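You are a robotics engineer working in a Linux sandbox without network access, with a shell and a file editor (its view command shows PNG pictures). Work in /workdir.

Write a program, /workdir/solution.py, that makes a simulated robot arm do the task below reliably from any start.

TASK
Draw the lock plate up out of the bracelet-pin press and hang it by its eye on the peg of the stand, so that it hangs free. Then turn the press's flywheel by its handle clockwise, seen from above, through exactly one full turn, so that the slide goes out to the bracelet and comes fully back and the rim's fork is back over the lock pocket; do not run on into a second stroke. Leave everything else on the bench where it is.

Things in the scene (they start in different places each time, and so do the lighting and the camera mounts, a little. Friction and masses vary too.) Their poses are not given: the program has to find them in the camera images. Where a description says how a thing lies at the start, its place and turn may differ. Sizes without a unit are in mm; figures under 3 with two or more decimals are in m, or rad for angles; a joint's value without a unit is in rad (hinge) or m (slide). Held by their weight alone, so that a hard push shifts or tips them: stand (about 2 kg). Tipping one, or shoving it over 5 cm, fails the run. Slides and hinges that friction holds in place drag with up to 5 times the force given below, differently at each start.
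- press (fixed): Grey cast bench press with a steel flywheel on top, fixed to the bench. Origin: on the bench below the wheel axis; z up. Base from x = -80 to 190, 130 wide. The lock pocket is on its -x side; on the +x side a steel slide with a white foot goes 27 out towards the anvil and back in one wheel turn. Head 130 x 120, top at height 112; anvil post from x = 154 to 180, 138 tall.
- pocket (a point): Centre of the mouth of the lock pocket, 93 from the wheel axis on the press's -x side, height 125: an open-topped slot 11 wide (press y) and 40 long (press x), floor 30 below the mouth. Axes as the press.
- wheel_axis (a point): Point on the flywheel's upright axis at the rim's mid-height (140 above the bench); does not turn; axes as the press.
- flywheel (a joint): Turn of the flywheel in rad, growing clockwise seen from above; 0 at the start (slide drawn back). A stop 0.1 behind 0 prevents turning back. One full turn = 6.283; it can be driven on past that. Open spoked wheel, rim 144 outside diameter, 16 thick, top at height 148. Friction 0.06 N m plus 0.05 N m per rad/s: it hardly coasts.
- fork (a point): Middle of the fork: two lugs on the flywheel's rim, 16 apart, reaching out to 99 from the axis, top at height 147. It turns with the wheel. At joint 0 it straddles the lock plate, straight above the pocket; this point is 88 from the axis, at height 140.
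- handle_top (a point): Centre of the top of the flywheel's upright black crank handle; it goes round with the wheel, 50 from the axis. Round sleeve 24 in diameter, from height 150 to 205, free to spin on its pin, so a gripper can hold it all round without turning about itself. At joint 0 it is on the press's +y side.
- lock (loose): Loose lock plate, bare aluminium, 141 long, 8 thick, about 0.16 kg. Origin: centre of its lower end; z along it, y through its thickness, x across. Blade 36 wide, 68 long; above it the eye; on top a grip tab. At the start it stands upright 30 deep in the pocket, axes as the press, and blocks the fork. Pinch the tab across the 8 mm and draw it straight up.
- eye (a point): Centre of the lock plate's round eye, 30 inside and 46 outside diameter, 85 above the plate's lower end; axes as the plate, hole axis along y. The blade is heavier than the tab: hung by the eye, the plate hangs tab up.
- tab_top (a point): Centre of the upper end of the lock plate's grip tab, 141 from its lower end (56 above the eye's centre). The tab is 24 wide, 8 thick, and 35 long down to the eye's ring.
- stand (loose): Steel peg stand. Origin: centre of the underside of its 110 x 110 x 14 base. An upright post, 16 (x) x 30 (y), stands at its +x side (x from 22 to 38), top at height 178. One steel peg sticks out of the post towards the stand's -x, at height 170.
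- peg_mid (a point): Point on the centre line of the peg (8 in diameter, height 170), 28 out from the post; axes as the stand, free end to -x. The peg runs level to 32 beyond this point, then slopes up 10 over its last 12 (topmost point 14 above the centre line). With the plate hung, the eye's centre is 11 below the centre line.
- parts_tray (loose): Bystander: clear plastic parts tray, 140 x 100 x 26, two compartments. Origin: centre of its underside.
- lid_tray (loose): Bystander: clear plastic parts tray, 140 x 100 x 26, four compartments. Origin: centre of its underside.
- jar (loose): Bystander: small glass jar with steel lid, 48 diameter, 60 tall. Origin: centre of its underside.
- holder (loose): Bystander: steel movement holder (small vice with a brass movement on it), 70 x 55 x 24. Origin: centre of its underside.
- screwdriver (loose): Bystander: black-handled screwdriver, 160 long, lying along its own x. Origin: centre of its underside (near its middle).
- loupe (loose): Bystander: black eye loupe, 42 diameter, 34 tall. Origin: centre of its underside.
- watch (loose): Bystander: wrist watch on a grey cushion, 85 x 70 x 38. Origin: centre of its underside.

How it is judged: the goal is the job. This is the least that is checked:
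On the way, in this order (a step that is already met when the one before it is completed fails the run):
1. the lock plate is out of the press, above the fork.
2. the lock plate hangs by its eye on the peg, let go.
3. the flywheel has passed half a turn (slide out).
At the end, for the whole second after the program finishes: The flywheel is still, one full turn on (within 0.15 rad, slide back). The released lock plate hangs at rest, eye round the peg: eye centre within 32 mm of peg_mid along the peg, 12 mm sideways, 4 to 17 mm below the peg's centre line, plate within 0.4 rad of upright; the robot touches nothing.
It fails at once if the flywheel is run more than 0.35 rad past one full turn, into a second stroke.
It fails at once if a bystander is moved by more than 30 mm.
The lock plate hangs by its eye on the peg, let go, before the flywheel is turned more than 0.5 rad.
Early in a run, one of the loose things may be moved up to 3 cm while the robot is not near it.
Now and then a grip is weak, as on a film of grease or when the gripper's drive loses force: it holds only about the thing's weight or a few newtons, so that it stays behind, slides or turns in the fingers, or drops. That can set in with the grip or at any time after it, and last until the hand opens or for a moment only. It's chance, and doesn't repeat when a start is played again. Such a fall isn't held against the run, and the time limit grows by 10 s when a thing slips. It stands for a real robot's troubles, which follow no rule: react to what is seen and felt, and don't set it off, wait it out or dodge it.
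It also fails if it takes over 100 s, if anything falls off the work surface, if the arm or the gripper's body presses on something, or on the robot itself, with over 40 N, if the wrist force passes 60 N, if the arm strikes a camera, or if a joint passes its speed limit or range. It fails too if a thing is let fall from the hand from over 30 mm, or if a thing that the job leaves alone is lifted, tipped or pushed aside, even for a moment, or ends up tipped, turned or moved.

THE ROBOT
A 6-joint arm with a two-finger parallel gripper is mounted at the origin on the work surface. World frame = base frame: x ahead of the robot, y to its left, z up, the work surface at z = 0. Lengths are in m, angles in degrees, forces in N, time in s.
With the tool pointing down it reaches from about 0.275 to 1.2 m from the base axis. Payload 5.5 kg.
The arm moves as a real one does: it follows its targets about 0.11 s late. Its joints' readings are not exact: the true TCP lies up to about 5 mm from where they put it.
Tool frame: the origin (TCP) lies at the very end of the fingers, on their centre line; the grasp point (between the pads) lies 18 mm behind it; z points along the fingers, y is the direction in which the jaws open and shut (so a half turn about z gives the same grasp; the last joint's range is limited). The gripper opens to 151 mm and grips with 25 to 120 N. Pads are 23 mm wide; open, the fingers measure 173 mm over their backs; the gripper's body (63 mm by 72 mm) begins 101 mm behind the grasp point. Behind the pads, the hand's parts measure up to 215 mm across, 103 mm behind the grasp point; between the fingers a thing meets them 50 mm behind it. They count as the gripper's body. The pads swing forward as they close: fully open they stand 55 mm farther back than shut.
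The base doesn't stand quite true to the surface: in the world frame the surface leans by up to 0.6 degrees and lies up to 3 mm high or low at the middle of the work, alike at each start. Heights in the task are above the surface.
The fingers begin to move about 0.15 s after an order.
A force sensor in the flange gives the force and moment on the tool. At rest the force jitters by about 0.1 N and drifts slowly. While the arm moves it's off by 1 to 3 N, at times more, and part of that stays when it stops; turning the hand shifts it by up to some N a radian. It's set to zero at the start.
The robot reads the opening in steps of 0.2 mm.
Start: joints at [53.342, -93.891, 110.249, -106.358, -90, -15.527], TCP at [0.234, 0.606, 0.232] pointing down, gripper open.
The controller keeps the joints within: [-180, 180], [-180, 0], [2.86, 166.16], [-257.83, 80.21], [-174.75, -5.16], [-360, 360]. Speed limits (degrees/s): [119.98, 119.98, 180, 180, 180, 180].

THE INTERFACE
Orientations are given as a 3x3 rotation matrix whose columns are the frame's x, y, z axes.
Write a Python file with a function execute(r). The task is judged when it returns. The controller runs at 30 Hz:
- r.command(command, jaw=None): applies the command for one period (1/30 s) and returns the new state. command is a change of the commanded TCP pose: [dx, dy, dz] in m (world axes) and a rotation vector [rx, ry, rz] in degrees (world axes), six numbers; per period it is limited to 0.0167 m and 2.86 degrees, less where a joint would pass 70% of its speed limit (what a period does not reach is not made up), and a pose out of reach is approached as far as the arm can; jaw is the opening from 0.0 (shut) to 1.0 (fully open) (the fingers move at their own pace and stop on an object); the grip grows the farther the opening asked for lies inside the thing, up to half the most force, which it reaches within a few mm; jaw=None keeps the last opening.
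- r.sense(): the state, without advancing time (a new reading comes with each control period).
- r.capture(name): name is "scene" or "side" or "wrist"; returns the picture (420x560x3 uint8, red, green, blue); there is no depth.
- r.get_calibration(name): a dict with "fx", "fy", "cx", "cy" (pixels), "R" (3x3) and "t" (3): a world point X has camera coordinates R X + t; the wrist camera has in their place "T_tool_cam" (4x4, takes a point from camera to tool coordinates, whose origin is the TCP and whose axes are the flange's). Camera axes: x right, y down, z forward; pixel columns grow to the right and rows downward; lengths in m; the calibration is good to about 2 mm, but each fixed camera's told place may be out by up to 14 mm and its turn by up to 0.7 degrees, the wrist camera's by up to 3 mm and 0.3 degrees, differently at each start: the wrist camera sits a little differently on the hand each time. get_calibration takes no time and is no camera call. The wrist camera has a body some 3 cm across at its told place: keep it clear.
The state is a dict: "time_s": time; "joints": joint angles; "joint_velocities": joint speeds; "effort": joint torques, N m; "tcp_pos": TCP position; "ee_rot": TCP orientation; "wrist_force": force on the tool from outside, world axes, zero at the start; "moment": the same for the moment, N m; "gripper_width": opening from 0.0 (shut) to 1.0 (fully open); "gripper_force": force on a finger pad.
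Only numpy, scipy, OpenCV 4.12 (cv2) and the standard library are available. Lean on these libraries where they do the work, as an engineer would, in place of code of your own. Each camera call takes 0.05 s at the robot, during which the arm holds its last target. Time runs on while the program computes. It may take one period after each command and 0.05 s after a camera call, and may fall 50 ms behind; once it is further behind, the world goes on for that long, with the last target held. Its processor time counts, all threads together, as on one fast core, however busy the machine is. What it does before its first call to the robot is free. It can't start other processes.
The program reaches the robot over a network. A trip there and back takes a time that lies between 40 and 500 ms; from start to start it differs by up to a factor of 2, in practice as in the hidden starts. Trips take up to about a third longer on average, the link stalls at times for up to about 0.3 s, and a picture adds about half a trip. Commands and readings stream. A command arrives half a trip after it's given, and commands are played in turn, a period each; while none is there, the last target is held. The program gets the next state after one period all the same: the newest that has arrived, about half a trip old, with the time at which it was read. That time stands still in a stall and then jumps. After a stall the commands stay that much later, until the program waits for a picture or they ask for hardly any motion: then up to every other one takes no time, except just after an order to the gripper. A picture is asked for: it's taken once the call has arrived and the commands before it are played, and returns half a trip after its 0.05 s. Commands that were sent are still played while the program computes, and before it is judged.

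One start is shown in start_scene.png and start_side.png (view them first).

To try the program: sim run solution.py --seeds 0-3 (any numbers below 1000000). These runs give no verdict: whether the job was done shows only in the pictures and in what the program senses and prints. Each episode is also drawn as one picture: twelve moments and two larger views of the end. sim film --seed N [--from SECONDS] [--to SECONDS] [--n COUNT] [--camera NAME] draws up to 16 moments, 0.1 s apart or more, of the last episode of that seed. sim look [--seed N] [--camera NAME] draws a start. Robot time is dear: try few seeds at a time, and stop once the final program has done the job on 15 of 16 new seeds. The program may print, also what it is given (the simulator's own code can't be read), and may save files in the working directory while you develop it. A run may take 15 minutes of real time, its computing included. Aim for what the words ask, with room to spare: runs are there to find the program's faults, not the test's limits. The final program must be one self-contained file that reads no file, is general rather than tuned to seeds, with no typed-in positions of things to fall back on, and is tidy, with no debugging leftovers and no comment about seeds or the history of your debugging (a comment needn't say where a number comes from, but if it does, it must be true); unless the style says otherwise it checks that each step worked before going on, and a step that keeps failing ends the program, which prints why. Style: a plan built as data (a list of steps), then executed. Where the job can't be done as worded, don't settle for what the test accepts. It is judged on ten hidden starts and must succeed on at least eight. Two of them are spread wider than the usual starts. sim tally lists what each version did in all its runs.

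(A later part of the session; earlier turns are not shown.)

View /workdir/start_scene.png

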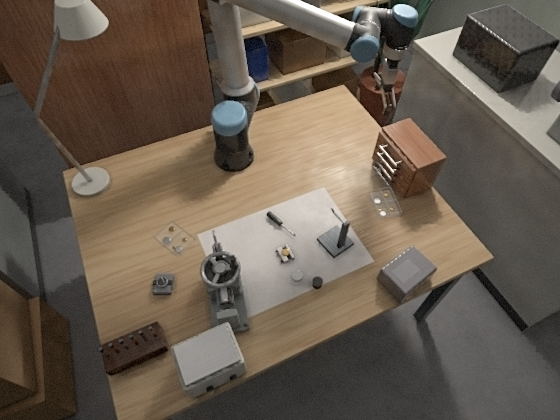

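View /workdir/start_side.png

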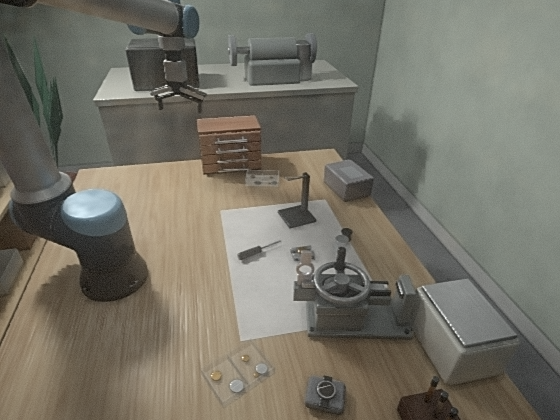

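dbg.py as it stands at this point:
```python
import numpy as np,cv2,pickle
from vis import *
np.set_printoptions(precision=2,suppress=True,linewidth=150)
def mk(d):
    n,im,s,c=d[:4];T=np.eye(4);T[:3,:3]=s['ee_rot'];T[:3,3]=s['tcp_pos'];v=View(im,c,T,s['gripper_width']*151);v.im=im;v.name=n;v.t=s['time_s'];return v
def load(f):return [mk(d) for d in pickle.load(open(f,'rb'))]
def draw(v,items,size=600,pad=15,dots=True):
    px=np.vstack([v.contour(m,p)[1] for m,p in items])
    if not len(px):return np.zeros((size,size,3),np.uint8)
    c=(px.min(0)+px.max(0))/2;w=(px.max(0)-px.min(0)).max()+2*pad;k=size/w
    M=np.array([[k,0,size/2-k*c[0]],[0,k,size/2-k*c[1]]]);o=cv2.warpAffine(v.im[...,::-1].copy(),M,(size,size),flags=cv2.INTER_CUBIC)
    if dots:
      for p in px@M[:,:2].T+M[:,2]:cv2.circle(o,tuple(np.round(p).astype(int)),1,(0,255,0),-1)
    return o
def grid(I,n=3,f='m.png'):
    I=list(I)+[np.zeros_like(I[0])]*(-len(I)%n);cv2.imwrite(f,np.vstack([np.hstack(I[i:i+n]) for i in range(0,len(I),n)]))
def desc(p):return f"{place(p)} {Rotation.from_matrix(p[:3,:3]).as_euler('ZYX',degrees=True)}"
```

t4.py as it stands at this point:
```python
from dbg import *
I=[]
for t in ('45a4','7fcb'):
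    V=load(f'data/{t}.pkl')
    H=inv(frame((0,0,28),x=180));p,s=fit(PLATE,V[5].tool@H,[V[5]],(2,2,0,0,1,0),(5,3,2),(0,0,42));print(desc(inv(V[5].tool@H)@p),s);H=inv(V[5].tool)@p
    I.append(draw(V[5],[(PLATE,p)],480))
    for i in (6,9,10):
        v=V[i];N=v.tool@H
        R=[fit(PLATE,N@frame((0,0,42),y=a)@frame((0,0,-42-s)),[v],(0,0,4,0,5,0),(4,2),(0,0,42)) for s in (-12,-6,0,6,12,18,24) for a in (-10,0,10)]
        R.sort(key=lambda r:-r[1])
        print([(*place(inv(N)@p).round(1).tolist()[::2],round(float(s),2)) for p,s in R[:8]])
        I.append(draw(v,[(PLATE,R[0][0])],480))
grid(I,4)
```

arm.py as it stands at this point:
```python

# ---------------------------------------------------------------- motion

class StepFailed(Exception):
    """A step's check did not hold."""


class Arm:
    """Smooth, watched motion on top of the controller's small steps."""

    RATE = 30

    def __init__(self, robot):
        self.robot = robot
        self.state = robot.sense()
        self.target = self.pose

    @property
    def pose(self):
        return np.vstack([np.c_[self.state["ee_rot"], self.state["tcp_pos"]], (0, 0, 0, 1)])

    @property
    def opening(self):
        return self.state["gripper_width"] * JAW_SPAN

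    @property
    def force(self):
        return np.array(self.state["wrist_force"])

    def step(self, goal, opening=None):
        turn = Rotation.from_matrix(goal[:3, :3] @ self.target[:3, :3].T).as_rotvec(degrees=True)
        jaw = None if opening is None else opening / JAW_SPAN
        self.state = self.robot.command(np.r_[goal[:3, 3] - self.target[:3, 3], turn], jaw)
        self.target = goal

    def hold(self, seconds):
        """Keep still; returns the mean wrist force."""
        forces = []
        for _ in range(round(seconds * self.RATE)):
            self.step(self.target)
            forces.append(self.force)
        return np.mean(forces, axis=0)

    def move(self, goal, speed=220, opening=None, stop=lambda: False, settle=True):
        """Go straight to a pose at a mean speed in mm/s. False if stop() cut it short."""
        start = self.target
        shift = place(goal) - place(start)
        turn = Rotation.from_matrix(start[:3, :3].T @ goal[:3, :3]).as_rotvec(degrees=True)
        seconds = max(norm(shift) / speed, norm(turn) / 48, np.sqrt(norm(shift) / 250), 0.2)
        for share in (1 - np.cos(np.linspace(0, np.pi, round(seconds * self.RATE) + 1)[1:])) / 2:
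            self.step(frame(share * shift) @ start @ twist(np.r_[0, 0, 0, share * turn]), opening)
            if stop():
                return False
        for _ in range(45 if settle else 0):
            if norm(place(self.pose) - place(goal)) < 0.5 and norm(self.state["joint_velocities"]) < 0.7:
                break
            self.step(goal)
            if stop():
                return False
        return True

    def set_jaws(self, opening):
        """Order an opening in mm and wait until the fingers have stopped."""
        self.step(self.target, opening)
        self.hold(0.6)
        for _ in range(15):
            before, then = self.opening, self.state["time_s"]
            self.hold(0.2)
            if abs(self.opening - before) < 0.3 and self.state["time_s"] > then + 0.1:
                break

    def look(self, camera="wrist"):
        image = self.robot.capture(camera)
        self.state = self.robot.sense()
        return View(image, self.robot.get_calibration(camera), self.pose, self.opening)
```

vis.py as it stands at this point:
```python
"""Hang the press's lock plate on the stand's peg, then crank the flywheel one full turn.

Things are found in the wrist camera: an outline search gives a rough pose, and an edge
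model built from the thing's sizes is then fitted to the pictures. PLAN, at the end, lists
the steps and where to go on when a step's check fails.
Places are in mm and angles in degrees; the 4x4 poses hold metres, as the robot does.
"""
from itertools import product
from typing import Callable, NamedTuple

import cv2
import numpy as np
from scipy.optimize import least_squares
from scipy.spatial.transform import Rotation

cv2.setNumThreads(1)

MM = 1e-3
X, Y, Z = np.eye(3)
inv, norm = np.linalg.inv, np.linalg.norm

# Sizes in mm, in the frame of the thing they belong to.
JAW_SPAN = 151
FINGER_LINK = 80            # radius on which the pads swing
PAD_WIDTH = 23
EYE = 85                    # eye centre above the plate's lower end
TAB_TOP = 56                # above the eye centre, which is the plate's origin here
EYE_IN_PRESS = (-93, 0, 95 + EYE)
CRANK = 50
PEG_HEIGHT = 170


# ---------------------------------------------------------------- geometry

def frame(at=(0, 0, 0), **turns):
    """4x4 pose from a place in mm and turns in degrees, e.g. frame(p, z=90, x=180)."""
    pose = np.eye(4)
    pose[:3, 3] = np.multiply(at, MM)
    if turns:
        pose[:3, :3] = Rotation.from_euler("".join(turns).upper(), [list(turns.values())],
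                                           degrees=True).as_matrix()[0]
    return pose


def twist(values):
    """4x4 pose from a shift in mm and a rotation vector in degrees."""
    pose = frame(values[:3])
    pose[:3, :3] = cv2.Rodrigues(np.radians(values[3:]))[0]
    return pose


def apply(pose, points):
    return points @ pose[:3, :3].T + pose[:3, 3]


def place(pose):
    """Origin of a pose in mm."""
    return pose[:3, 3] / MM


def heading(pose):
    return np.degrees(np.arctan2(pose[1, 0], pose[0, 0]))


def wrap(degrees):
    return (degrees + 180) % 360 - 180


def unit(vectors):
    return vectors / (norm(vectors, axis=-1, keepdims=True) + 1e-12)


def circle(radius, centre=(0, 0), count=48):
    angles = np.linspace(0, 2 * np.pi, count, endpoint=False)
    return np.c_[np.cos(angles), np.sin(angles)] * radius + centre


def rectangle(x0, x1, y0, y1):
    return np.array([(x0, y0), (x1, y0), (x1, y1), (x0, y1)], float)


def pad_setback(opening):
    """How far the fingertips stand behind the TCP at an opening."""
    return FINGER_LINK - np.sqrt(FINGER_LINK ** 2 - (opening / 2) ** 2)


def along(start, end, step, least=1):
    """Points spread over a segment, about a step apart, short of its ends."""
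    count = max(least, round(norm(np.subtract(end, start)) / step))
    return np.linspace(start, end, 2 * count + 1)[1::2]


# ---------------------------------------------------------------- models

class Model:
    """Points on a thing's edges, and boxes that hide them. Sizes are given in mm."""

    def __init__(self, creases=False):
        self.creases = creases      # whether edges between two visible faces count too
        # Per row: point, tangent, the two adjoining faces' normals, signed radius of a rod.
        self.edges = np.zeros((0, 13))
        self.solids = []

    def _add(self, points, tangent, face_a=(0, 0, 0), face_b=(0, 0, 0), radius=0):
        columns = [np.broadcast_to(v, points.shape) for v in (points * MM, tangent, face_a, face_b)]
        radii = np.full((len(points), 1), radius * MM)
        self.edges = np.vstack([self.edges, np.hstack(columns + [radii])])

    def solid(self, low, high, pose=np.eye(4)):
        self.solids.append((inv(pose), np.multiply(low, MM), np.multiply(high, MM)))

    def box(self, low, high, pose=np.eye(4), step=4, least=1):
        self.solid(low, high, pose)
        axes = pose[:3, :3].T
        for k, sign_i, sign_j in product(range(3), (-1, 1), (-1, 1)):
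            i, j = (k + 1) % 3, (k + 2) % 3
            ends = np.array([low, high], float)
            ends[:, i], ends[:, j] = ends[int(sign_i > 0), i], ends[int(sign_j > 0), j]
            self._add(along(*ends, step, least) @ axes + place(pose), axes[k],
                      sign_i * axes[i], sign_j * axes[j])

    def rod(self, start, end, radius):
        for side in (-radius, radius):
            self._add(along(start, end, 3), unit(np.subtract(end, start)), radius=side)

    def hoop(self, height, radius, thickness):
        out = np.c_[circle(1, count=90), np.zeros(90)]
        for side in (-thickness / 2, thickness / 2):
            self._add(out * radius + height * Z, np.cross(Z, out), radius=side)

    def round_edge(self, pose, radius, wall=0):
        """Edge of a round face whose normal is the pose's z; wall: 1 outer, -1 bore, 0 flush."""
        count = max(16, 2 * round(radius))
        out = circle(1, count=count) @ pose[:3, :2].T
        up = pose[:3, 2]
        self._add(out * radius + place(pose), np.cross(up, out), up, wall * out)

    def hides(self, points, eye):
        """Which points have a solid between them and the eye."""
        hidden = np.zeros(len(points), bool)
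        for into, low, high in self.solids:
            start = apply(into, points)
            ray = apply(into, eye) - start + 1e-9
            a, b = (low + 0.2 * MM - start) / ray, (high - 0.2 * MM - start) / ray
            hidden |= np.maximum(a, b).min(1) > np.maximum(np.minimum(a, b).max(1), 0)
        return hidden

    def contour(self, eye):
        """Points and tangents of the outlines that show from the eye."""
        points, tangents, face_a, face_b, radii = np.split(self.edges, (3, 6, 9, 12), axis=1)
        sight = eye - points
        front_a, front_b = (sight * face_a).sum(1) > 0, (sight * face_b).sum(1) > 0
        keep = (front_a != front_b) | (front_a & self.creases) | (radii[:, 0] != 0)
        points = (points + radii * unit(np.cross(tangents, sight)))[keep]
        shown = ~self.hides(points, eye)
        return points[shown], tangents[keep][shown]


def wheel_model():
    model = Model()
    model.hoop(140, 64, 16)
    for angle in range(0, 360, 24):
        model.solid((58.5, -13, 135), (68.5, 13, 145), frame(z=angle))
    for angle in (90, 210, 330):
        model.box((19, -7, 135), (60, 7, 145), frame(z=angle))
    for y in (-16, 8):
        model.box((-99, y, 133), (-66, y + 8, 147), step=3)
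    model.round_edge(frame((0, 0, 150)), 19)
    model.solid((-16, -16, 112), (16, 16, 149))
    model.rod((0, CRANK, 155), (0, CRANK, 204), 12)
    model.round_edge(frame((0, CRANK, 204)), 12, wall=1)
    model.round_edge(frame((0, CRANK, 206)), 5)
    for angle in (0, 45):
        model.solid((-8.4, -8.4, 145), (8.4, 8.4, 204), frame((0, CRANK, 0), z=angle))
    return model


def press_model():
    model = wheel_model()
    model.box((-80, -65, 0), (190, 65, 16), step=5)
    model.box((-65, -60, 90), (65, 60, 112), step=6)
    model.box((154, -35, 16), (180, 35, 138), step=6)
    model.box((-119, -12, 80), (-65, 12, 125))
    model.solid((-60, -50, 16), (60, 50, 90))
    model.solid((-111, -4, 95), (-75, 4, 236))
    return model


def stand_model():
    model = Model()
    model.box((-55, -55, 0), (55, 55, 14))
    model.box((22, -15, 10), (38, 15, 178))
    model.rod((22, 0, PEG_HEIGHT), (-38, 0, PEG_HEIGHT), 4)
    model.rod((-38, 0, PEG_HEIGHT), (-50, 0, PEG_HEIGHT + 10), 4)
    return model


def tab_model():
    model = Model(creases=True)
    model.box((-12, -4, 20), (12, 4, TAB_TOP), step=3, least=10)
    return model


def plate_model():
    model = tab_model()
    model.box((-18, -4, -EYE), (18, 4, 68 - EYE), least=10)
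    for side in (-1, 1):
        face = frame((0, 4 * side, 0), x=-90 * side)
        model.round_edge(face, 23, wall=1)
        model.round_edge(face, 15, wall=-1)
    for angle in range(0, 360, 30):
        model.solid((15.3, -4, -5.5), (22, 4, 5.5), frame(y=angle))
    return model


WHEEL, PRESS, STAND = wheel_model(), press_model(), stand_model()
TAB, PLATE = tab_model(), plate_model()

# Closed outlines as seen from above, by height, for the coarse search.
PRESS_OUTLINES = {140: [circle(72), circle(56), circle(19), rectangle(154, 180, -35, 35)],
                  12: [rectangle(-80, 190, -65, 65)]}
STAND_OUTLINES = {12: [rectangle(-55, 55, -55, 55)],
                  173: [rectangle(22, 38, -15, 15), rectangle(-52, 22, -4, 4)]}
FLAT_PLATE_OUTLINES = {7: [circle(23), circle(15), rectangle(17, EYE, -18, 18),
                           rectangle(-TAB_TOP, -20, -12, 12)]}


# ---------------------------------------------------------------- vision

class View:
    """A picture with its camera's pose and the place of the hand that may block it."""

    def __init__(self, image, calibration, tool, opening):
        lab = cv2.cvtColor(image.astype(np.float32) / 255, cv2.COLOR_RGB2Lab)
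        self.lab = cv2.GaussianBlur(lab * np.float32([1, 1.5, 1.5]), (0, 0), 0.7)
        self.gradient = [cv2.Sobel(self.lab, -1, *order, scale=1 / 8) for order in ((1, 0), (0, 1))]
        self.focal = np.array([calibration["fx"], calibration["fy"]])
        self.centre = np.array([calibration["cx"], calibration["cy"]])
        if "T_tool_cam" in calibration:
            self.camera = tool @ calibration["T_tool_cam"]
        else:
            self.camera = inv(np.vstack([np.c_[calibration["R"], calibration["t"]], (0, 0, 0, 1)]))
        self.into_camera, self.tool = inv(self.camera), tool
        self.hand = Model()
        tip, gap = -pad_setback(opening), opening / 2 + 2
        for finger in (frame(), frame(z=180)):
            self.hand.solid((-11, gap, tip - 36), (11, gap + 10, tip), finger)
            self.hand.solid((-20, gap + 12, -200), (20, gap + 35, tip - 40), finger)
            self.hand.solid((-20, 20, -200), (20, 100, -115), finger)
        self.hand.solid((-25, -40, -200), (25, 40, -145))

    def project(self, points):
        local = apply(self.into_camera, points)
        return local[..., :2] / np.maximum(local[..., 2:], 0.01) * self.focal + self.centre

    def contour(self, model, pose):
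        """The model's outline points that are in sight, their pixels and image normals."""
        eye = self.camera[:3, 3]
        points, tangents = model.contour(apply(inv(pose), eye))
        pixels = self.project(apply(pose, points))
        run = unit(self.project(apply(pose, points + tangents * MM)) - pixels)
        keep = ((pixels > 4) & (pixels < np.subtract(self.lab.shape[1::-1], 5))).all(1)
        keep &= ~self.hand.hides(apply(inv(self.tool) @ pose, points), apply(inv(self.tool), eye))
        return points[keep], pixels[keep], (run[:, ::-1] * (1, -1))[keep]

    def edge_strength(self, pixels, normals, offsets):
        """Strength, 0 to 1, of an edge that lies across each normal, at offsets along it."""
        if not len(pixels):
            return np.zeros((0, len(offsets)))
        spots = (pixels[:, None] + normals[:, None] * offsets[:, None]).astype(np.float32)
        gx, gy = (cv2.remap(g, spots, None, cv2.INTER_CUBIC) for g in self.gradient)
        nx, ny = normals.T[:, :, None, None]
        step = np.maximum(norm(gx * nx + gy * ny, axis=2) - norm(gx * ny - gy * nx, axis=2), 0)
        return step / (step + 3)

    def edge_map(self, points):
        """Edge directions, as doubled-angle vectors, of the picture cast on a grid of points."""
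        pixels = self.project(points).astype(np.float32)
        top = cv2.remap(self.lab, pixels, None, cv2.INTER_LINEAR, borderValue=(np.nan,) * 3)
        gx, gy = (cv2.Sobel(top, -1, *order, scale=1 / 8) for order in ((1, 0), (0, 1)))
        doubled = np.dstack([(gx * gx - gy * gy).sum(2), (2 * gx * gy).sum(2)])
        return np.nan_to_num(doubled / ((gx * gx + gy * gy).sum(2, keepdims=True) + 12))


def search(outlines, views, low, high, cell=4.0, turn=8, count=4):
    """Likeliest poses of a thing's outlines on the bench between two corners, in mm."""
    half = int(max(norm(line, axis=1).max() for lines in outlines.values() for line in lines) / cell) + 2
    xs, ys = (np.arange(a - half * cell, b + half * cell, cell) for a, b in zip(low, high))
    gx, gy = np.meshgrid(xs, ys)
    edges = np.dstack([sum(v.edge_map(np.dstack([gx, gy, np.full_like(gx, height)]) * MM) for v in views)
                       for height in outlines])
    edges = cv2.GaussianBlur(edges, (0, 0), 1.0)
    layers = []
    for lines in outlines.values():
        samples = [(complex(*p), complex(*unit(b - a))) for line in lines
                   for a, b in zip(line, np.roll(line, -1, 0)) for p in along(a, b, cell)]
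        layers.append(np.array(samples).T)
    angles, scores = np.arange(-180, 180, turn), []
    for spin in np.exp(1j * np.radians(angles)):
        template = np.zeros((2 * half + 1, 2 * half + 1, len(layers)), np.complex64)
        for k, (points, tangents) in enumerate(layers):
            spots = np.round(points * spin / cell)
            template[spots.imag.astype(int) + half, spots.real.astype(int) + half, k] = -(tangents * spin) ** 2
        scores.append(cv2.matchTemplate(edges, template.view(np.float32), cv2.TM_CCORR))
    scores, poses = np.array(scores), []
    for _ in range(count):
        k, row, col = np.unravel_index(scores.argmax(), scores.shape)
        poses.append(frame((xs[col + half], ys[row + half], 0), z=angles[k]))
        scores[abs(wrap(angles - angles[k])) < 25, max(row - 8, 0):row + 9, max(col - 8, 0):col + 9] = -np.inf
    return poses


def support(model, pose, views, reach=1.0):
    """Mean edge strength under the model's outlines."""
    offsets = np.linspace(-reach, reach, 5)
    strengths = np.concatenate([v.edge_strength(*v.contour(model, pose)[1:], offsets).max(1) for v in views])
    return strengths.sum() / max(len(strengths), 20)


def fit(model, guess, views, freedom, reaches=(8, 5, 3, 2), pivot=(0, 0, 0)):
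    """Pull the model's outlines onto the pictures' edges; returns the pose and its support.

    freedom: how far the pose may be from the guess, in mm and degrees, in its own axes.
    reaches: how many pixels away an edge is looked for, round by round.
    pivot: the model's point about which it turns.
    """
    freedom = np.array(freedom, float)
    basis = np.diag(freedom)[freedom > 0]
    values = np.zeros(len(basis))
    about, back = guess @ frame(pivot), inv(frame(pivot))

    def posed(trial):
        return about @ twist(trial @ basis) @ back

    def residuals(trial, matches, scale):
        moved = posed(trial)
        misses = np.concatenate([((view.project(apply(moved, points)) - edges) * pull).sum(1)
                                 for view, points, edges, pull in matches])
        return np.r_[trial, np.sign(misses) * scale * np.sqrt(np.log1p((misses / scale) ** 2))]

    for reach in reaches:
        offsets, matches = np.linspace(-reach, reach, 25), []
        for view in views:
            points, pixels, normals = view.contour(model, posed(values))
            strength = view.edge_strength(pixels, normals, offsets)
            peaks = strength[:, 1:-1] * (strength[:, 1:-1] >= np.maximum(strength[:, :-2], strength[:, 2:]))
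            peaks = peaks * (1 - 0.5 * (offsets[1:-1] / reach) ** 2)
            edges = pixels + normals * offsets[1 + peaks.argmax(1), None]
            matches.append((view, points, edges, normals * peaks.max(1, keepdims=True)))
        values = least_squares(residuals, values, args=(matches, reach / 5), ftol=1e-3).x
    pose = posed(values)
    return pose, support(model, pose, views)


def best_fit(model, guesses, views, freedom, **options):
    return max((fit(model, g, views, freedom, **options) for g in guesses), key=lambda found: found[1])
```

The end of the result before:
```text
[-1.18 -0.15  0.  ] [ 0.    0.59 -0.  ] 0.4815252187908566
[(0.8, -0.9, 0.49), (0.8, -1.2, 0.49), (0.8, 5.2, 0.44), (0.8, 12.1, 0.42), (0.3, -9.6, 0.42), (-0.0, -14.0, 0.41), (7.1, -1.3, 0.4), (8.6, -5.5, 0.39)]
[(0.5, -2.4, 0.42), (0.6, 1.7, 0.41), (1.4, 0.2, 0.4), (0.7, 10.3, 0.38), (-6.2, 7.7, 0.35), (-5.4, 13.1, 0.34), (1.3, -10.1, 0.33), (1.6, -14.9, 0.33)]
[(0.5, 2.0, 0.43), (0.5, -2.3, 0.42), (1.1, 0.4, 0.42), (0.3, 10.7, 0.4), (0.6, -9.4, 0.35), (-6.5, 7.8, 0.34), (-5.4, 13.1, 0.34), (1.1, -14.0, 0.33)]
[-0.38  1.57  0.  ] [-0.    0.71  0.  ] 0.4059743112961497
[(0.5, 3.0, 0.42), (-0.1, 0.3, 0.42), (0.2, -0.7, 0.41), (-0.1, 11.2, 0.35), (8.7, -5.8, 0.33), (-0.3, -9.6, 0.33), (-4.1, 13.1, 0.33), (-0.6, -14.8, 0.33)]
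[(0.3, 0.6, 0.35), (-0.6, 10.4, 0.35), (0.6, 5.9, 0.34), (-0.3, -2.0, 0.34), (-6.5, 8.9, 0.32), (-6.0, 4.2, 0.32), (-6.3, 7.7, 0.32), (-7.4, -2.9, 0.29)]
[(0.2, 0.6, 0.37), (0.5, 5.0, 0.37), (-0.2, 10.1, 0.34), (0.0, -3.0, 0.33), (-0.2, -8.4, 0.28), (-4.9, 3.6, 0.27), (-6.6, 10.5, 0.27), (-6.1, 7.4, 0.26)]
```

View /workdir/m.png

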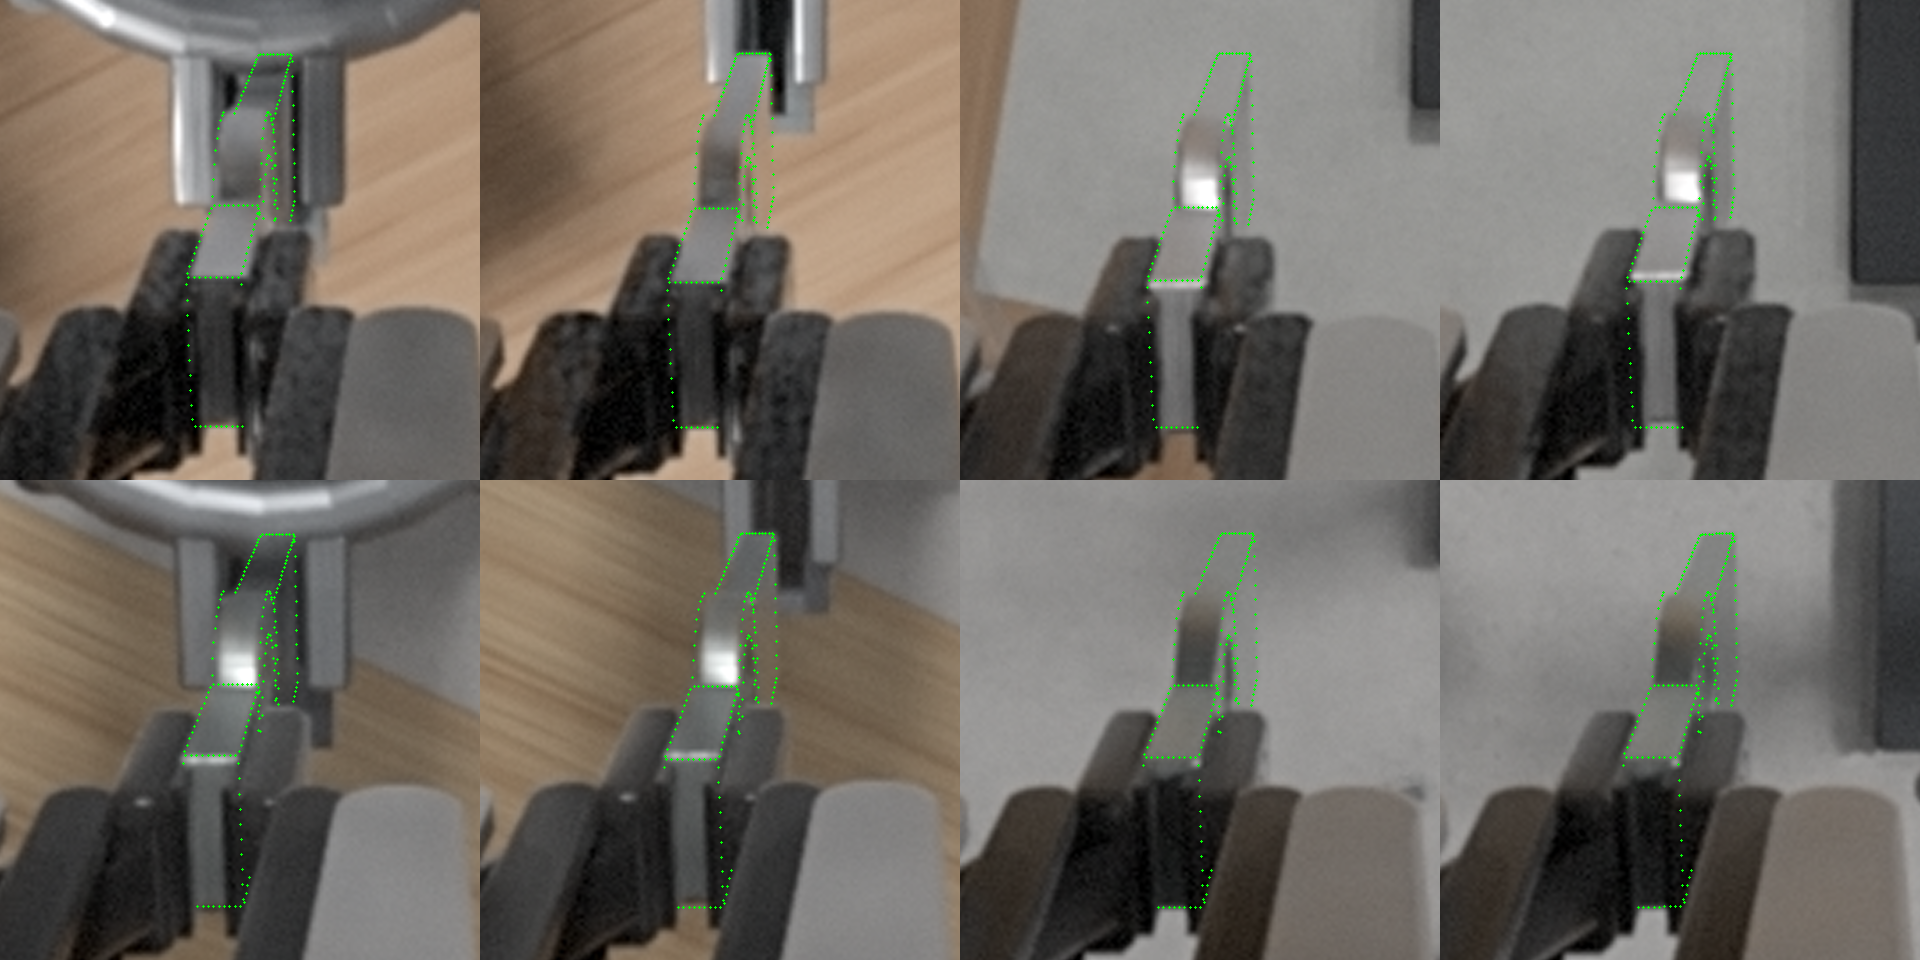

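```bash
cd /workdir; cat >> vis.py <<'E'

def pinch_slip(view, gripped):
    """How the plate has slid and swung in a pinch, as a pose in its frame as first gripped.

    The camera sees the plate edge-on, so only the short edges across its thickness tell.
    """
    points, _, normals = view.contour(PLATE, gripped)
    across = abs(points[:, 1]) < 2.5 * MM
    points, normals = points[across], normals[across]
    slides, swings = (a.ravel() for a in np.meshgrid(np.arange(-4, 25, 0.5), np.arange(-20, 20.1, 0.5)))
    pivots = np.outer(TAB_TOP - (PINCH_DEPTH - slides) / 2, Z) * MM
    turns = Rotation.from_rotvec(np.outer(swings, Y), degrees=True)
    shifts = pivots - turns.apply(pivots) - np.outer(slides, Z) * MM
    pixels = view.project(apply(gripped, points @ turns.as_matrix().transpose(0, 2, 1) + shifts[:, None]))
    strength = np.mean([view.edge_strength(track, np.broadcast_to(normal, track.shape), np.zeros(1))[:, 0]
                        for track, normal in zip(pixels.transpose(1, 0, 2), normals)], axis=0)
    best = np.argmax(strength - 0.002 * abs(slides) - 0.004 * abs(swings))
    return frame(shifts[best] / MM, y=swings[best])

E
sed -i 's/^PEG_HEIGHT = 170/PEG_HEIGHT = 170\nPEG_MID = -6\nPINCH_DEPTH = 28            # length of tab between the pads/' vis.py
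cat > t4.py <<'E'
from dbg import *
import time
for t in ('45a4','7fcb'):
    V=load(f'data/{t}.pkl')
    H=inv(frame((0,0,28),x=180));p,s=fit(PLATE,V[5].tool@H,[V[5]],(2,2,0,0,1,0),(5,3,2),(0,0,42));H=inv(V[5].tool)@p
    for i in (6,9,10):
        v=V[i];t0=time.time()
        print([place(pinch_slip(v,v.tool@H@frame((0,0,k)))).round(1)[::2] for k in (0,5,12,20)],(time.time()-t0)/4)
E
python3 t4.py
cat > arm.py <<'E'

# ---------------------------------------------------------------- motion

class StepFailed(Exception):
    """A step's check did not hold."""


class PlateLost(StepFailed):
    """The plate is no longer in the hand."""


def down(at, turn=0):
    """Tool pose pointing straight down."""
    return frame(at, z=turn, x=180)


def at_height(pose, height):
    return frame(Z * (height - place(pose)[2])) @ pose


def spin(tool):
    """Heading of the hand, taken from its jaw axis so that it holds for a tilted hand too."""
    return np.degrees(np.arctan2(tool[0, 1], -tool[1, 1]))


class Arm:
    """Smooth, watched motion on top of the controller's small steps."""

    RATE = 30

    def __init__(self, robot):
        self.robot = robot
        self.state = robot.sense()
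        self.target = self.pose
        self.empty_below = None     # while the plate is held: the opening that means it is gone

    @property
    def pose(self):
        return np.vstack([np.c_[self.state["ee_rot"], self.state["tcp_pos"]], (0, 0, 0, 1)])

    @property
    def opening(self):
        return self.state["gripper_width"] * JAW_SPAN

    @property
    def force(self):
        return np.array(self.state["wrist_force"])

    def step(self, goal, opening=None):
        turn = Rotation.from_matrix(goal[:3, :3] @ self.target[:3, :3].T).as_rotvec(degrees=True)
        jaw = None if opening is None else opening / JAW_SPAN
        self.state = self.robot.command(np.r_[goal[:3, 3] - self.target[:3, 3], turn], jaw)
        self.target = goal
        if self.empty_below and self.opening < self.empty_below:
            self.empty_below = None
            raise PlateLost("the plate slipped out of the fingers")

    def hold(self, seconds=0.17):
        """Keep still; returns the mean wrist force."""
        forces = []
        for _ in range(round(seconds * self.RATE)):
            self.step(self.target)
            forces.append(self.force)
        return np.mean(forces, axis=0)

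    def progress(self, seconds, ramp=0.45):
        """Shares of the way, period by period, for a cruise of so many seconds with soft ends."""
        speeds = np.convolve(np.ones(int(seconds * self.RATE) + 1), np.hamming(round(ramp * self.RATE)))
        return np.cumsum(speeds) / speeds.sum()

    def path(self, start, goal, speed):
        """Poses along a straight line. Long turns of the hand go round by its forward heading."""
        shift, swing = place(goal) - place(start), spin(goal) - spin(start)
        if abs(wrap(swing)) < 45:
            swing = wrap(swing)
        rest = Rotation.from_matrix((inv(frame(z=swing) @ start) @ goal)[:3, :3]).as_rotvec(degrees=True)
        seconds = max(norm(shift) / speed, np.hypot(swing, norm(rest)) / 65, min(norm(shift) / 100, 0.4))
        for share in self.progress(seconds):
            pose = twist(np.r_[0, 0, 0, share * swing * Z]) @ start @ twist(np.r_[0, 0, 0, share * rest])
            pose[:3, 3] = start[:3, 3] + share * shift * MM
            yield pose

    def arrived(self):
        miss = inv(self.target) @ self.pose
        return (norm(place(miss)) < 0.7 and norm(miss[:3, :3] - np.eye(3)) < 0.007
                and norm(self.state["joint_velocities"]) < 0.7)

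    def feel(self, *goals, speed, limit, opening=None):
        """Go through poses at a speed in mm/s; False if the force changes by more than limit N.

        The hand then returns to where the force was first felt.
        """
        before = self.force

        def poses():
            for goal in goals:
                yield from self.path(self.target, goal, speed)
            for _ in range(2 * self.RATE):
                if not self.arrived():
                    yield self.target

        for pose in poses():
            self.step(pose, opening)
            opening = None
            if norm(self.force - before) > limit:
                for back in self.path(self.target, self.pose, 200):
                    self.step(back)
                self.hold(0.4)
                return False
        return True

    def move(self, *goals, speed=300, opening=None):
        """Go through poses in free space, making up once for steps the controller cut short."""
        for _ in range(2):
            if not self.feel(*goals, speed=speed, limit=32, opening=opening):
                raise StepFailed("the hand ran into something")
            if self.arrived():
                return
            self.target, goals = self.pose, goals[-1:]
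        raise StepFailed("the pose is out of reach")

    def travel(self, goal, opening=JAW_SPAN):
        """Take the empty hand to a pose by a way that passes above everything on the bench."""
        if place(self.target)[2] < SAFE_HEIGHT - 10:
            for pose in self.path(self.target, at_height(self.target, SAFE_HEIGHT), 200):
                self.step(pose)
        above = [at_height(goal, SAFE_HEIGHT)] if place(goal)[2] < SAFE_HEIGHT - 10 else []
        self.move(*above, goal, opening=opening)

    def set_jaws(self, opening):
        """Order an opening and wait until the fingers have reached it or stopped on something."""
        self.empty_below = None
        first = self.opening
        self.step(self.target, opening)
        for _ in range(15):
            before, then = self.opening, self.state["time_s"]
            self.hold()
            started = abs(self.opening - first) > 1 or abs(self.opening - opening) < 1
            if started and abs(self.opening - before) < 0.3 and self.state["time_s"] > then + 0.1:
                return

    def look(self):
        image = self.robot.capture("wrist")
        self.state = self.robot.sense()
        return View(image, self.robot.get_calibration("wrist"), self.pose, self.opening)

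E
sed -i 's/^PINCH_DEPTH = 28 .*/&\nSAFE_HEIGHT = 275           # of the TCP with the hand empty\nCARRY_HEIGHT = 335          # of the TCP with the plate hanging from it/' vis.py
cat > job.py <<'E'

# ---------------------------------------------------------------- the job

WORK_AREA = ((250, -500), (850, 500))
SURVEY_POSES = [down((570, y, 560)) for y in (30, 220, -180)]
ON_BENCH = (20, 20, 3, 0, 0, 10)    # freedom of a thing that stands on the bench
GOOD_SUPPORT = 0.36
PINCH = down((0, 0, TAB_TOP - PINCH_DEPTH))
# Grip on a plate lying flat: across the tab's width, the hand leaning a little away from the blade.
FLAT_GRIP = frame((0, 0, 41), x=-105, z=-90)


def require(condition, otherwise):
    if not condition:
        raise StepFailed(otherwise)


class Job:
    """What is known about the scene, and the steps that act on it."""

    def __init__(self, robot):
        self.arm = Arm(robot)
        self.surveys = []
        self.press = self.stand = self.plate = self.wheel = None
        self.press_views = None     # pictures of the press, kept until something is touched
        self.grip = PINCH           # the tool in the plate's frame
        self.gripped = None         # the plate in the tool's frame, as first gripped
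        self.held = None            # the same, as last seen
        self.turned = 0.0           # the wheel's clockwise turn

    # -- looking

    def view_press(self):
        if self.press_views is None:
            views = []
            for side in (50, -50):
                self.arm.travel(self.press @ down((-35, side, 295)))
                views.append(self.arm.look())
            self.press_views = views
        return self.press_views

    def over_stand(self, height):
        return self.stand @ down((-100, -30, height), 90)

    def relocate_stand(self, view):
        """The stand is loose, so search for it anew around its last known place."""
        centre = place(self.stand)[:2]
        guesses = search(STAND_OUTLINES, [view], centre - 60, centre + 60)
        stand, score = best_fit(STAND, guesses + [self.stand], [view], ON_BENCH)
        print("  stand", place(stand), heading(stand), score) #DBG
        require(score > GOOD_SUPPORT, "the stand is not seen clearly")
        self.stand = stand

    def measure_held(self, view):
        """Update the plate's pose in the hand; returns how far its eye has moved there."""
        gripped = view.tool @ self.gripped
        if self.grip is PINCH:
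            self.held = self.gripped @ pinch_slip(view, gripped)
        else:
            pivot = place(FLAT_GRIP)
            guesses = [gripped @ frame(pivot, x=droop) @ frame(-pivot) for droop in (0, -10, 10, 20)]
            plate, score = best_fit(PLATE, guesses, [view], (2, 0, 3, 8, 2, 0), pivot=pivot)
            self.held = inv(view.tool) @ plate
            print("  flat held", score, Rotation.from_matrix((inv(self.gripped) @ self.held)[:3, :3]).as_rotvec(degrees=True)) #DBG
        print("  slip", place(inv(self.gripped) @ self.held), self.arm.opening, self.arm.state["gripper_force"]) #DBG
        return norm(place(self.held) - place(self.gripped))

    def on_peg(self, x, height):
        """Pose of the upright plate with its eye at a place in the plane of the peg."""
        return self.stand @ frame((x, 0, height), z=90)

    def eye_to(self, x, height):
        return self.on_peg(x, height) @ inv(self.held)

    # -- steps

    def survey(self):
        self.arm.travel(SURVEY_POSES[len(self.surveys)])
        self.surveys.append(self.arm.look())
        found = [best_fit(model, search(outlines, self.surveys, *WORK_AREA), self.surveys[-1:], ON_BENCH)
                 for model, outlines in ((PRESS, PRESS_OUTLINES), (STAND, STAND_OUTLINES))]
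        (press, press_score), (stand, stand_score) = found
        print("  survey", place(press), heading(press), press_score, place(stand), heading(stand), stand_score) #DBG
        if press_score > GOOD_SUPPORT:
            self.press = press
        if stand_score > GOOD_SUPPORT:
            self.stand = stand
        require(self.press is not None, "the press is not seen")
        require(self.stand is not None, "the stand is not seen")

    def measure_press(self):
        self.press_views = None
        press, score = fit(PRESS, self.press, self.view_press(), ON_BENCH, reaches=(12, 8, 5, 3, 2))
        print("  press", place(press), heading(press), score) #DBG
        require(score > GOOD_SUPPORT, "the press is not seen clearly")
        self.press = press

    def find_in_pocket(self):
        views, self.press_views = self.view_press(), None
        seated = self.press @ frame(EYE_IN_PRESS)
        foot = -EYE * Z
        guesses = [seated @ frame(foot, x=lean) @ frame(-foot) for lean in (0, -2, 2, -4, 4)]
        plate, _ = best_fit(PLATE, guesses, views, (1, 1, 0, 1, 1, 1), reaches=(5, 3, 2), pivot=foot)
        score = support(TAB, plate, views)
        print("  pocket", place(inv(seated) @ plate), _, score) #DBG
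        if score < 0.25:
            raise PlateLost("the plate is not in the pocket")
        pinch_point = (inv(seated) @ plate @ PINCH @ inv(PINCH))
        self.plate = seated @ frame(place(inv(seated) @ plate @ PINCH) - place(PINCH))

    def pinch_tab(self):
        arm, goal = self.arm, self.plate @ PINCH
        arm.travel(at_height(goal, SAFE_HEIGHT - 5), opening=36)
        require(arm.feel(at_height(goal, 248), speed=100, limit=8) and arm.feel(goal, speed=50, limit=8),
                "the fingers hit something on the way to the tab")
        arm.set_jaws(0)
        if not 2.5 < arm.opening < 10:
            arm.set_jaws(36)
            raise StepFailed("the fingers did not close on the tab")
        view = arm.look()
        plate, _ = fit(PLATE, view.tool @ inv(PINCH), [view], (2, 2, 0, 0, 1, 0), (5, 3, 2), pivot=(0, 0, 42))
        print("  gripped", place(PINCH @ inv(view.tool) @ plate), _, arm.opening, arm.state["gripper_force"]) #DBG
        self.grip, self.gripped = PINCH, inv(view.tool) @ plate
        arm.empty_below = 2

    def draw_out(self):
        """Lift, checking the hold while the pocket would still catch the plate."""
        arm, start = self.arm, self.arm.target
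        free = arm.feel(frame(20 * Z) @ start, speed=40, limit=25)
        if not free or self.measure_held(arm.look()) > 5:
            arm.feel(start, speed=30, limit=8)
            arm.set_jaws(36)
            raise StepFailed("the plate did not come up with the fingers")
        arm.move(at_height(start, CARRY_HEIGHT), speed=110)

    def carry_to_stand(self):
        arm = self.arm
        if place(arm.target)[2] < CARRY_HEIGHT - 10:
            arm.move(at_height(arm.target, CARRY_HEIGHT))
        arm.move(self.over_stand(CARRY_HEIGHT))
        view = arm.look()
        self.relocate_stand(view)
        self.measure_held(view)

    def line_up(self):
        arm = self.arm
        arm.move(self.eye_to(-95, PEG_HEIGHT + 10), speed=200)
        view = arm.look()
        self.measure_held(view)
        if self.grip is PINCH:
            self.relocate_stand(view)

    def thread(self):
        """Pass the eye over the peg's raised tip, down its slope and along it."""
        arm = self.arm
        arm.move(self.eye_to(-64, PEG_HEIGHT + 9), speed=100)
        arm.hold()
        way = [self.eye_to(-46, PEG_HEIGHT + 7), self.eye_to(-12, PEG_HEIGHT - 2)]
        if not arm.feel(*way, speed=25, limit=3.2):
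            print("  blocked", place(inv(self.stand) @ arm.target @ self.held)) #DBG
            x = place(inv(self.stand) @ arm.target @ self.held)[0]
            arm.move(*way[:int(x > -46)], self.eye_to(-95, PEG_HEIGHT + 10), speed=40)
            raise StepFailed("the plate bumped the peg")

    def let_go(self):
        arm = self.arm
        arm.feel(self.eye_to(-10, PEG_HEIGHT - 10), speed=10, limit=2)
        print("  lowered", place(inv(self.stand) @ arm.target @ self.held), arm.force) #DBG
        arm.set_jaws(arm.opening + 22)

    def check_hanging(self):
        arm = self.arm
        arm.travel(self.over_stand(SAFE_HEIGHT))
        view = arm.look()
        self.relocate_stand(view)
        guesses = [self.on_peg(x, PEG_HEIGHT - 11) for x in range(-34, 20, 6)]
        plate, score = best_fit(PLATE, guesses, [view], (1, 5, 0, 3, 4, 8), reaches=(6, 3, 2))
        print("  hanging", place(inv(self.stand) @ plate), score, support(TAB, plate, [view])) #DBG
        if min(score, support(TAB, plate, [view])) < 0.25:
            raise PlateLost("the plate is not on the peg")

    def find_on_bench(self):
        for pose in SURVEY_POSES: #DBG
            self.arm.travel(frame((-80, 0, -100)) @ pose); self.arm.look() #DBG
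        raise SystemExit

    def measure_wheel(self):
        """Find the wheel's angle, counting whole turns from where the hand last had it."""
        self.press_views = None
        views = self.view_press()
        guesses = [self.press @ frame(z=-angle) for angle in range(0, 360, 6)]
        guesses.sort(key=lambda guess: -support(WHEEL, guess, views[:1], reach=2.5))
        wheel, score = best_fit(WHEEL, guesses[:4], views, (1, 1, 1, 0, 0, 8), reaches=(5, 3, 2))
        require(score > GOOD_SUPPORT, "the flywheel is not seen clearly")
        self.wheel = wheel
        self.turned += wrap(-heading(inv(self.press) @ wheel) - self.turned)
        print("  wheel", self.turned, place(inv(self.press) @ wheel), score) #DBG

    def grip_handle(self):
        arm = self.arm
        goal = down(place(self.wheel @ frame((0, CRANK, 176))), heading(self.press))
        arm.travel(frame(40 * Z) @ goal, opening=48)
        require(arm.feel(goal, speed=50, limit=8), "the fingers hit something on the way to the handle")
        self.unloaded = arm.hold()
        arm.set_jaws(21.5)
        print("  handle", arm.opening, arm.state["gripper_force"], arm.force - self.unloaded) #DBG
        if arm.state["gripper_force"] < 8:
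            arm.set_jaws(48)
            raise StepFailed("no firm hold on the handle")

    def crank(self):
        """Lead the handle round to one full turn, yielding to any load that does not turn the wheel."""
        arm, first = self.arm, self.turned

        def outward(angle):
            return (self.press @ frame(z=-angle))[:3, 1]

        hub = frame(-CRANK * outward(first)) @ arm.target
        shares = np.r_[np.zeros(10), arm.progress(abs(360 - first) / 38, ramp=1.0), np.ones(15)]
        trouble = None
        log = [] #DBG
        for angle in first + shares * (360 - first):
            arm.step(frame(CRANK * outward(angle)) @ hub)
            self.turned = angle
            load = arm.force - self.unloaded
            radial = unit((place(arm.pose) - place(hub)) * (1, 1, 0))
            hub = frame((radial * (load @ radial) + Z * load[2]) * 0.07 / arm.RATE) @ hub
            log.append([load @ radial, load @ np.cross(Z, radial), load[2], arm.state["gripper_force"]]) #DBG
            if arm.state["gripper_force"] < 3:
                trouble = "the handle slipped from the fingers"
            elif norm(load) > 24:
                trouble = "the handle resists"
            if trouble:
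                break
        print("  crank", self.turned, np.min(log, 0), np.max(log, 0)) #DBG
        arm.set_jaws(48)
        require(trouble is None, trouble)

    def check_turn(self):
        self.measure_wheel()
        require(abs(self.turned - 360) < 3.5, f"the wheel stands at {self.turned:.0f} degrees")


class Step(NamedTuple):
    name: str
    action: Callable
    if_failed: str = ""     # where to go on when its check fails; by default it is repeated
    if_lost: str = ""       # where to go on when the plate is not where it should be
    then: str = ""          # where to go on when it worked; by default the next step


PLAN = [
    Step("survey", Job.survey),
    Step("measure press", Job.measure_press),
    Step("find plate in pocket", Job.find_in_pocket, if_lost="find plate on bench"),
    Step("pinch tab", Job.pinch_tab, if_failed="find plate in pocket"),
    Step("draw plate out", Job.draw_out, if_failed="find plate in pocket", if_lost="find plate in pocket"),
    Step("carry to stand", Job.carry_to_stand, if_lost="find plate on bench"),
    Step("line up", Job.line_up, if_lost="find plate on bench"),
    Step("thread eye", Job.thread, if_failed="line up", if_lost="check hanging"),
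    Step("let go", Job.let_go, if_lost="check hanging"),
    Step("check hanging", Job.check_hanging, if_lost="find plate on bench"),
    Step("measure wheel", Job.measure_wheel),
    Step("grip handle", Job.grip_handle, if_failed="measure wheel"),
    Step("crank", Job.crank, if_failed="check turn"),
    Step("check turn", Job.check_turn, if_failed="grip handle", then="done"),
    Step("find plate on bench", Job.find_on_bench),
]
MAX_FAILURES = 3


def execute(r):
    job = Job(r)
    names = [step.name for step in PLAN] + ["done"]
    failures = dict.fromkeys(names, 0)
    name = names[0]
    while name != "done":
        index = names.index(name)
        step = PLAN[index]
        try:
            print(round(job.arm.state["time_s"], 1), name) #DBG
            step.action(job)
            name = step.then or names[index + 1]
        except SystemExit: return #DBG
        except StepFailed as why:
            failures[name] += 1
            print(f"{name}: {why}")
            if failures[name] == MAX_FAILURES:
                print(f"Giving up: '{name}' failed {MAX_FAILURES} times.")
                return
            name = step.if_lost if isinstance(why, PlateLost) else step.if_failed or name
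    print(f"Done: the plate hangs on the peg and the wheel has turned {job.turned:.1f} degrees.")
E
cat vis.py arm.py job.py logtail.py > dev.py; sim run dev.py --seeds 0-3
```

```text
[array([ 0.7, -1. ]), array([ 0.8, -6. ]), array([  0.8, -13. ]), array([  0.9, -21. ])] 0.03369033336639404
[array([ 0.4, -2. ]), array([ 0.4, -7. ]), array([  0.4, -14. ]), array([-13.5,  -3.9])] 0.03391396999359131
[array([0.7, 0.5]), array([ 0.8, -4.5]), array([  0.8, -11. ]), array([  0.9, -19. ])] 0.03332412242889404
[array([0.4, 2.5]), array([ 0.4, -2.5]), array([ 0.4, -9.5]), array([  0.4, -17. ])] 0.031414031982421875
[array([0.4, 0.5]), array([ 0.4, -4.5]), array([  0.4, -11. ]), array([  0.4, -19. ])] 0.031212449073791504
[array([0.4, 0.5]), array([ 0.4, -4. ]), array([  0.4, -11. ]), array([  0.4, -19. ])] 0.03118973970413208
seed 0: ran (60.77 s, 2.08 s of it while the program computed)
  peaks (forces smoothed over 0.04 s; joint_speed as a share of its limit): {'wrist_N': 26.41, 'joint_speed': 0.55}
  printed:
    tag 45a4
    0.0 survey
      survey [435.54 287.04   1.59] -28.338503971819044 0.5385350669274794 [ 534.84 -104.92   -1.44] 13.024670140980785 0.613405785918937
    4.3 measure press
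      press [437.31 288.67   2.9 ] -27.51625784448457 0.5539192565595069
    9.3 find plate in pocket
      pocket [-0.45 -0.07 -0.  ] 0.4582861693027096 0.5707333180924196
    9.3 pinch tab
      gripped [-0.94 -0.22  0.  ] 0.47530364929835606 4.868448275862069 61.251154923811555
    14.3 draw plate out
      slip [ 1.49  0.   -1.47] 4.868448275862069 60.2267490606755
    17.6 carry to stand
      stand [ 539.   -124.83   -2.61] 13.11339624175906 0.597321646040253
      slip [1.47 0.   0.03] 4.868448275862069 60.22729452699423
    20.8 line up
      slip [1.1  0.   0.01] 4.868448275862069 60.25637221522629
      stand [ 539.8  -124.1    -2.81] 13.28315737180955 0.6123870289339495
    22.7 thread eye
    27.5 let go
      lowered [-10.69   0.07 162.52] [-5.28  0.54  0.72]
    30.4 check hanging
      stand [ 539.22 -123.91   -3.12] 12.9376821852665 0.5600200498239787
      hanging [ -9.27   0.74 159.  ] 0.48776588904533674 0.5594242386702
    33.0 measure wheel
      wheel 0.23409508711563376 [-0.05 -0.08  0.02] 0.6058976607991317
    38.1 grip handle
      handle 22.129310344827587 23.957526069134474 [-2.72 -1.57  5.23]
    42.9 crank
      crank 360.0 [-2.85  0.85 -5.76 23.36] [ 4.36  5.    5.18 24.45]
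    55.1 check turn
      wheel 359.568254215893 [-0.05  0.03  0.23] 0.6019331706307658
    Done: the plate hangs on the peg and the wheel has turned 359.6 degrees.
seed 1: ran (54.5 s, 2.18 s of it while the program computed)
  peaks (forces smoothed over 0.04 s; joint_speed as a share of its limit): {'wrist_N': 8.59, 'joint_speed': 0.36}
  printed:
    tag 7fcb
    0.0 survey
      survey [ 452.38 -165.62    0.27] 25.71048801168702 0.4858002635205478 [596.2  187.51   0.33] -5.567731771406769 0.558820188509255
    4.2 measure press
      press [ 450.58 -165.85   -0.25] 25.57418551649398 0.5110885874924882
    8.6 find plate in pocket
      pocket [-0.14  0.02 -0.  ] 0.4345202824238381 0.544622543839859
    8.6 pinch tab
      gripped [-0.04  1.54  0.  ] 0.4061489784447984 4.647155172413794 61.387060505803674
    13.1 draw plate out
      slip [1.07 0.   2.01] 4.647155172413794 60.31397023703903
    16.1 carry to stand
      stand [620.01 174.87  -0.77] -5.409673547150423 0.5706341083350409
      slip [0.37 0.   0.  ] 4.647155172413794 60.31496449839324
    18.4 line up
      slip [0. 0. 0.] 4.647155172413794 60.33062347210944
      stand [619.33 175.03   1.1 ] -5.6572233087725206 0.5461540704372144
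    20.1 thread eye
    24.4 let go
      lowered [-10.46   0.01 161.19] [ 1.85  1.87 -0.04]
    27.1 check hanging
      stand [619.7  175.05  -0.42] -5.362770521705913 0.4684601087765516
      hanging [-10.18  -0.12 159.  ] 0.34068227346494534 0.5187884353986552
    29.4 measure wheel
      wheel 0.24498067831913772 [ 0.04 -0.07 -0.04] 0.5171648648077453
    32.9 grip handle
      handle 22.129310344827587 23.538473611115478 [ 3.39 -7.28 -0.43]
    37.4 crank
      crank 360.0 [-8.19 -0.06 -5.18 23.2 ] [ 5.95  3.28  5.88 24.35]
    49.4 check turn
      wheel 359.4790647088404 [ 0.09 -0.09  0.06] 0.5167714455798953
    Done: the plate hangs on the peg and the wheel has turned 359.5 degrees.
seed 2: ran (57.55 s, 2.47 s of it while the program computed)
  peaks (forces smoothed over 0.04 s; joint_speed as a share of its limit): {'wrist_N': 16.28, 'joint_speed': 0.55}
  printed:
    tag 5419
    0.0 survey
      survey [500.51 301.85  -1.4 ] -24.067368713170165 0.514174514353355 [ 544.36 -103.41   -1.39] -25.72389783902036 0.5534054999381747
    4.2 measure press
      press [499.63 305.22   2.04] -23.46178634379862 0.5222691151709806
    9.3 find plate in pocket
      pocket [-0.39  0.31 -0.  ] 0.46436800305439857 0.5546148185609894
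    9.3 pinch tab
      gripped [-0.66 -0.72  0.  ] 0.4794975512463811 4.868448275862069 61.05829666368663
    13.9 draw plate out
      slip [ 1.11  0.   -0.99] 4.868448275862069 60.13268165756017
    17.0 carry to stand
      stand [561.71 -93.69  -5.4 ] -25.68175720461619 0.667926898149188
      slip [ 0.  0. -1.] 4.868448275862069 60.136321666650474
    19.6 line up
      slip [-0.   0.  -0.5] 4.868448275862069 60.13419643510133
      stand [561.05 -93.01  -3.84] -25.78010262645408 0.6179964826270582
    21.4 thread eye
    26.0 let go
      lowered [-10.7    0.01 162.12] [0.66 0.21 0.16]
    28.6 check hanging
      stand [561.31 -93.29  -5.01] -25.990190906290387 0.5528181593670235
      hanging [ -8.82  -0.01 159.  ] 0.39564194683545023 0.4425862866237316
    31.2 measure wheel
      wheel -0.075801274620801 [-0.   -0.08  0.21] 0.5632893230341119
    35.6 grip handle
      handle 22.129310344827587 24.015526307048276 [2.27 7.36 1.07]
    40.2 crank
      crank 360.0 [-1.36  0.77 -4.22 23.7 ] [ 7.72  5.86  5.99 24.78]
    52.2 check turn
      wheel 359.0809086046089 [ 0.05 -0.05  0.29] 0.5675060163170623
    Done: the plate hangs on the peg and the wheel has turned 359.1 degrees.
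seed 3: ran (58.57 s, 2.2 s of it while the program computed)
  peaks (forces smoothed over 0.04 s; joint_speed as a share of its limit): {'wrist_N': 18.99, 'joint_speed': 0.51}
  printed:
    tag 3857
    0.0 survey
      survey [442.81 262.74   1.64] 21.640253921858896 0.5710015017254938 [ 534.57 -161.14   -2.05] -1.3538584001382417 0.6329495270440805
    4.3 measure press
      press [443.72 263.73   3.03] 21.56348541860942 0.559422745935854
    9.3 find plate in pocket
      pocket [-0.42  0.15 -0.02] 0.4371339266088534 0.5178203981343931
    9.3 pinch tab
      gripped [-0.01  0.12  0.  ] 0.42404810100007156 4.647155172413794 61.275058994069695
    14.3 draw plate out
      slip [1.47 0.   0.03] 4.647155172413794 60.30528109520674
    17.4 carry to stand
      stand [ 555.05 -170.36   -3.19] -1.509194834549413 0.6437078281017814
      slip [0.73 0.   0.51] 4.647155172413794 60.31309534795582
    20.0 line up
      slip [ 0.37  0.   -1.  ] 4.647155172413794 60.31460359634366
      stand [ 555.51 -170.09   -2.59] -1.3015269278021646 0.5853003119128116
    21.9 thread eye
    26.5 let go
      lowered [-10.59   0.08 161.81] [0.42 0.89 0.27]
    29.2 check hanging
      stand [ 555.16 -169.85   -3.41] -1.46877554255743 0.5635619371166188
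      hanging [ -9.72   0.8  159.  ] 0.45735865337188814 0.546463423915227
    31.6 measure wheel
      wheel 0.12412522220702726 [0.01 0.   0.11] 0.5858905406919768
    36.2 grip handle
      handle 22.129310344827587 23.721732620615512 [-2.99  2.66  4.78]
    41.0 crank
      crank 360.0 [ 0.16  1.18 -5.55 23.12] [ 4.77  5.23  5.45 24.28]
    53.0 check turn
      wheel 359.02858430831986 [ 0.05 -0.04  0.17] 0.5866391465857885
    Done: the plate hangs on the peg and the wheel has turned 359.0 degrees.
seed 0 drawn, picture: /workdir/pics/film_8_0.png
seed 1 drawn, picture: /workdir/pics/film_8_1.png
seed 2 drawn, picture: /workdir/pics/film_8_2.png
seed 3 drawn, picture: /workdir/pics/film_8_3.png
4 run
```

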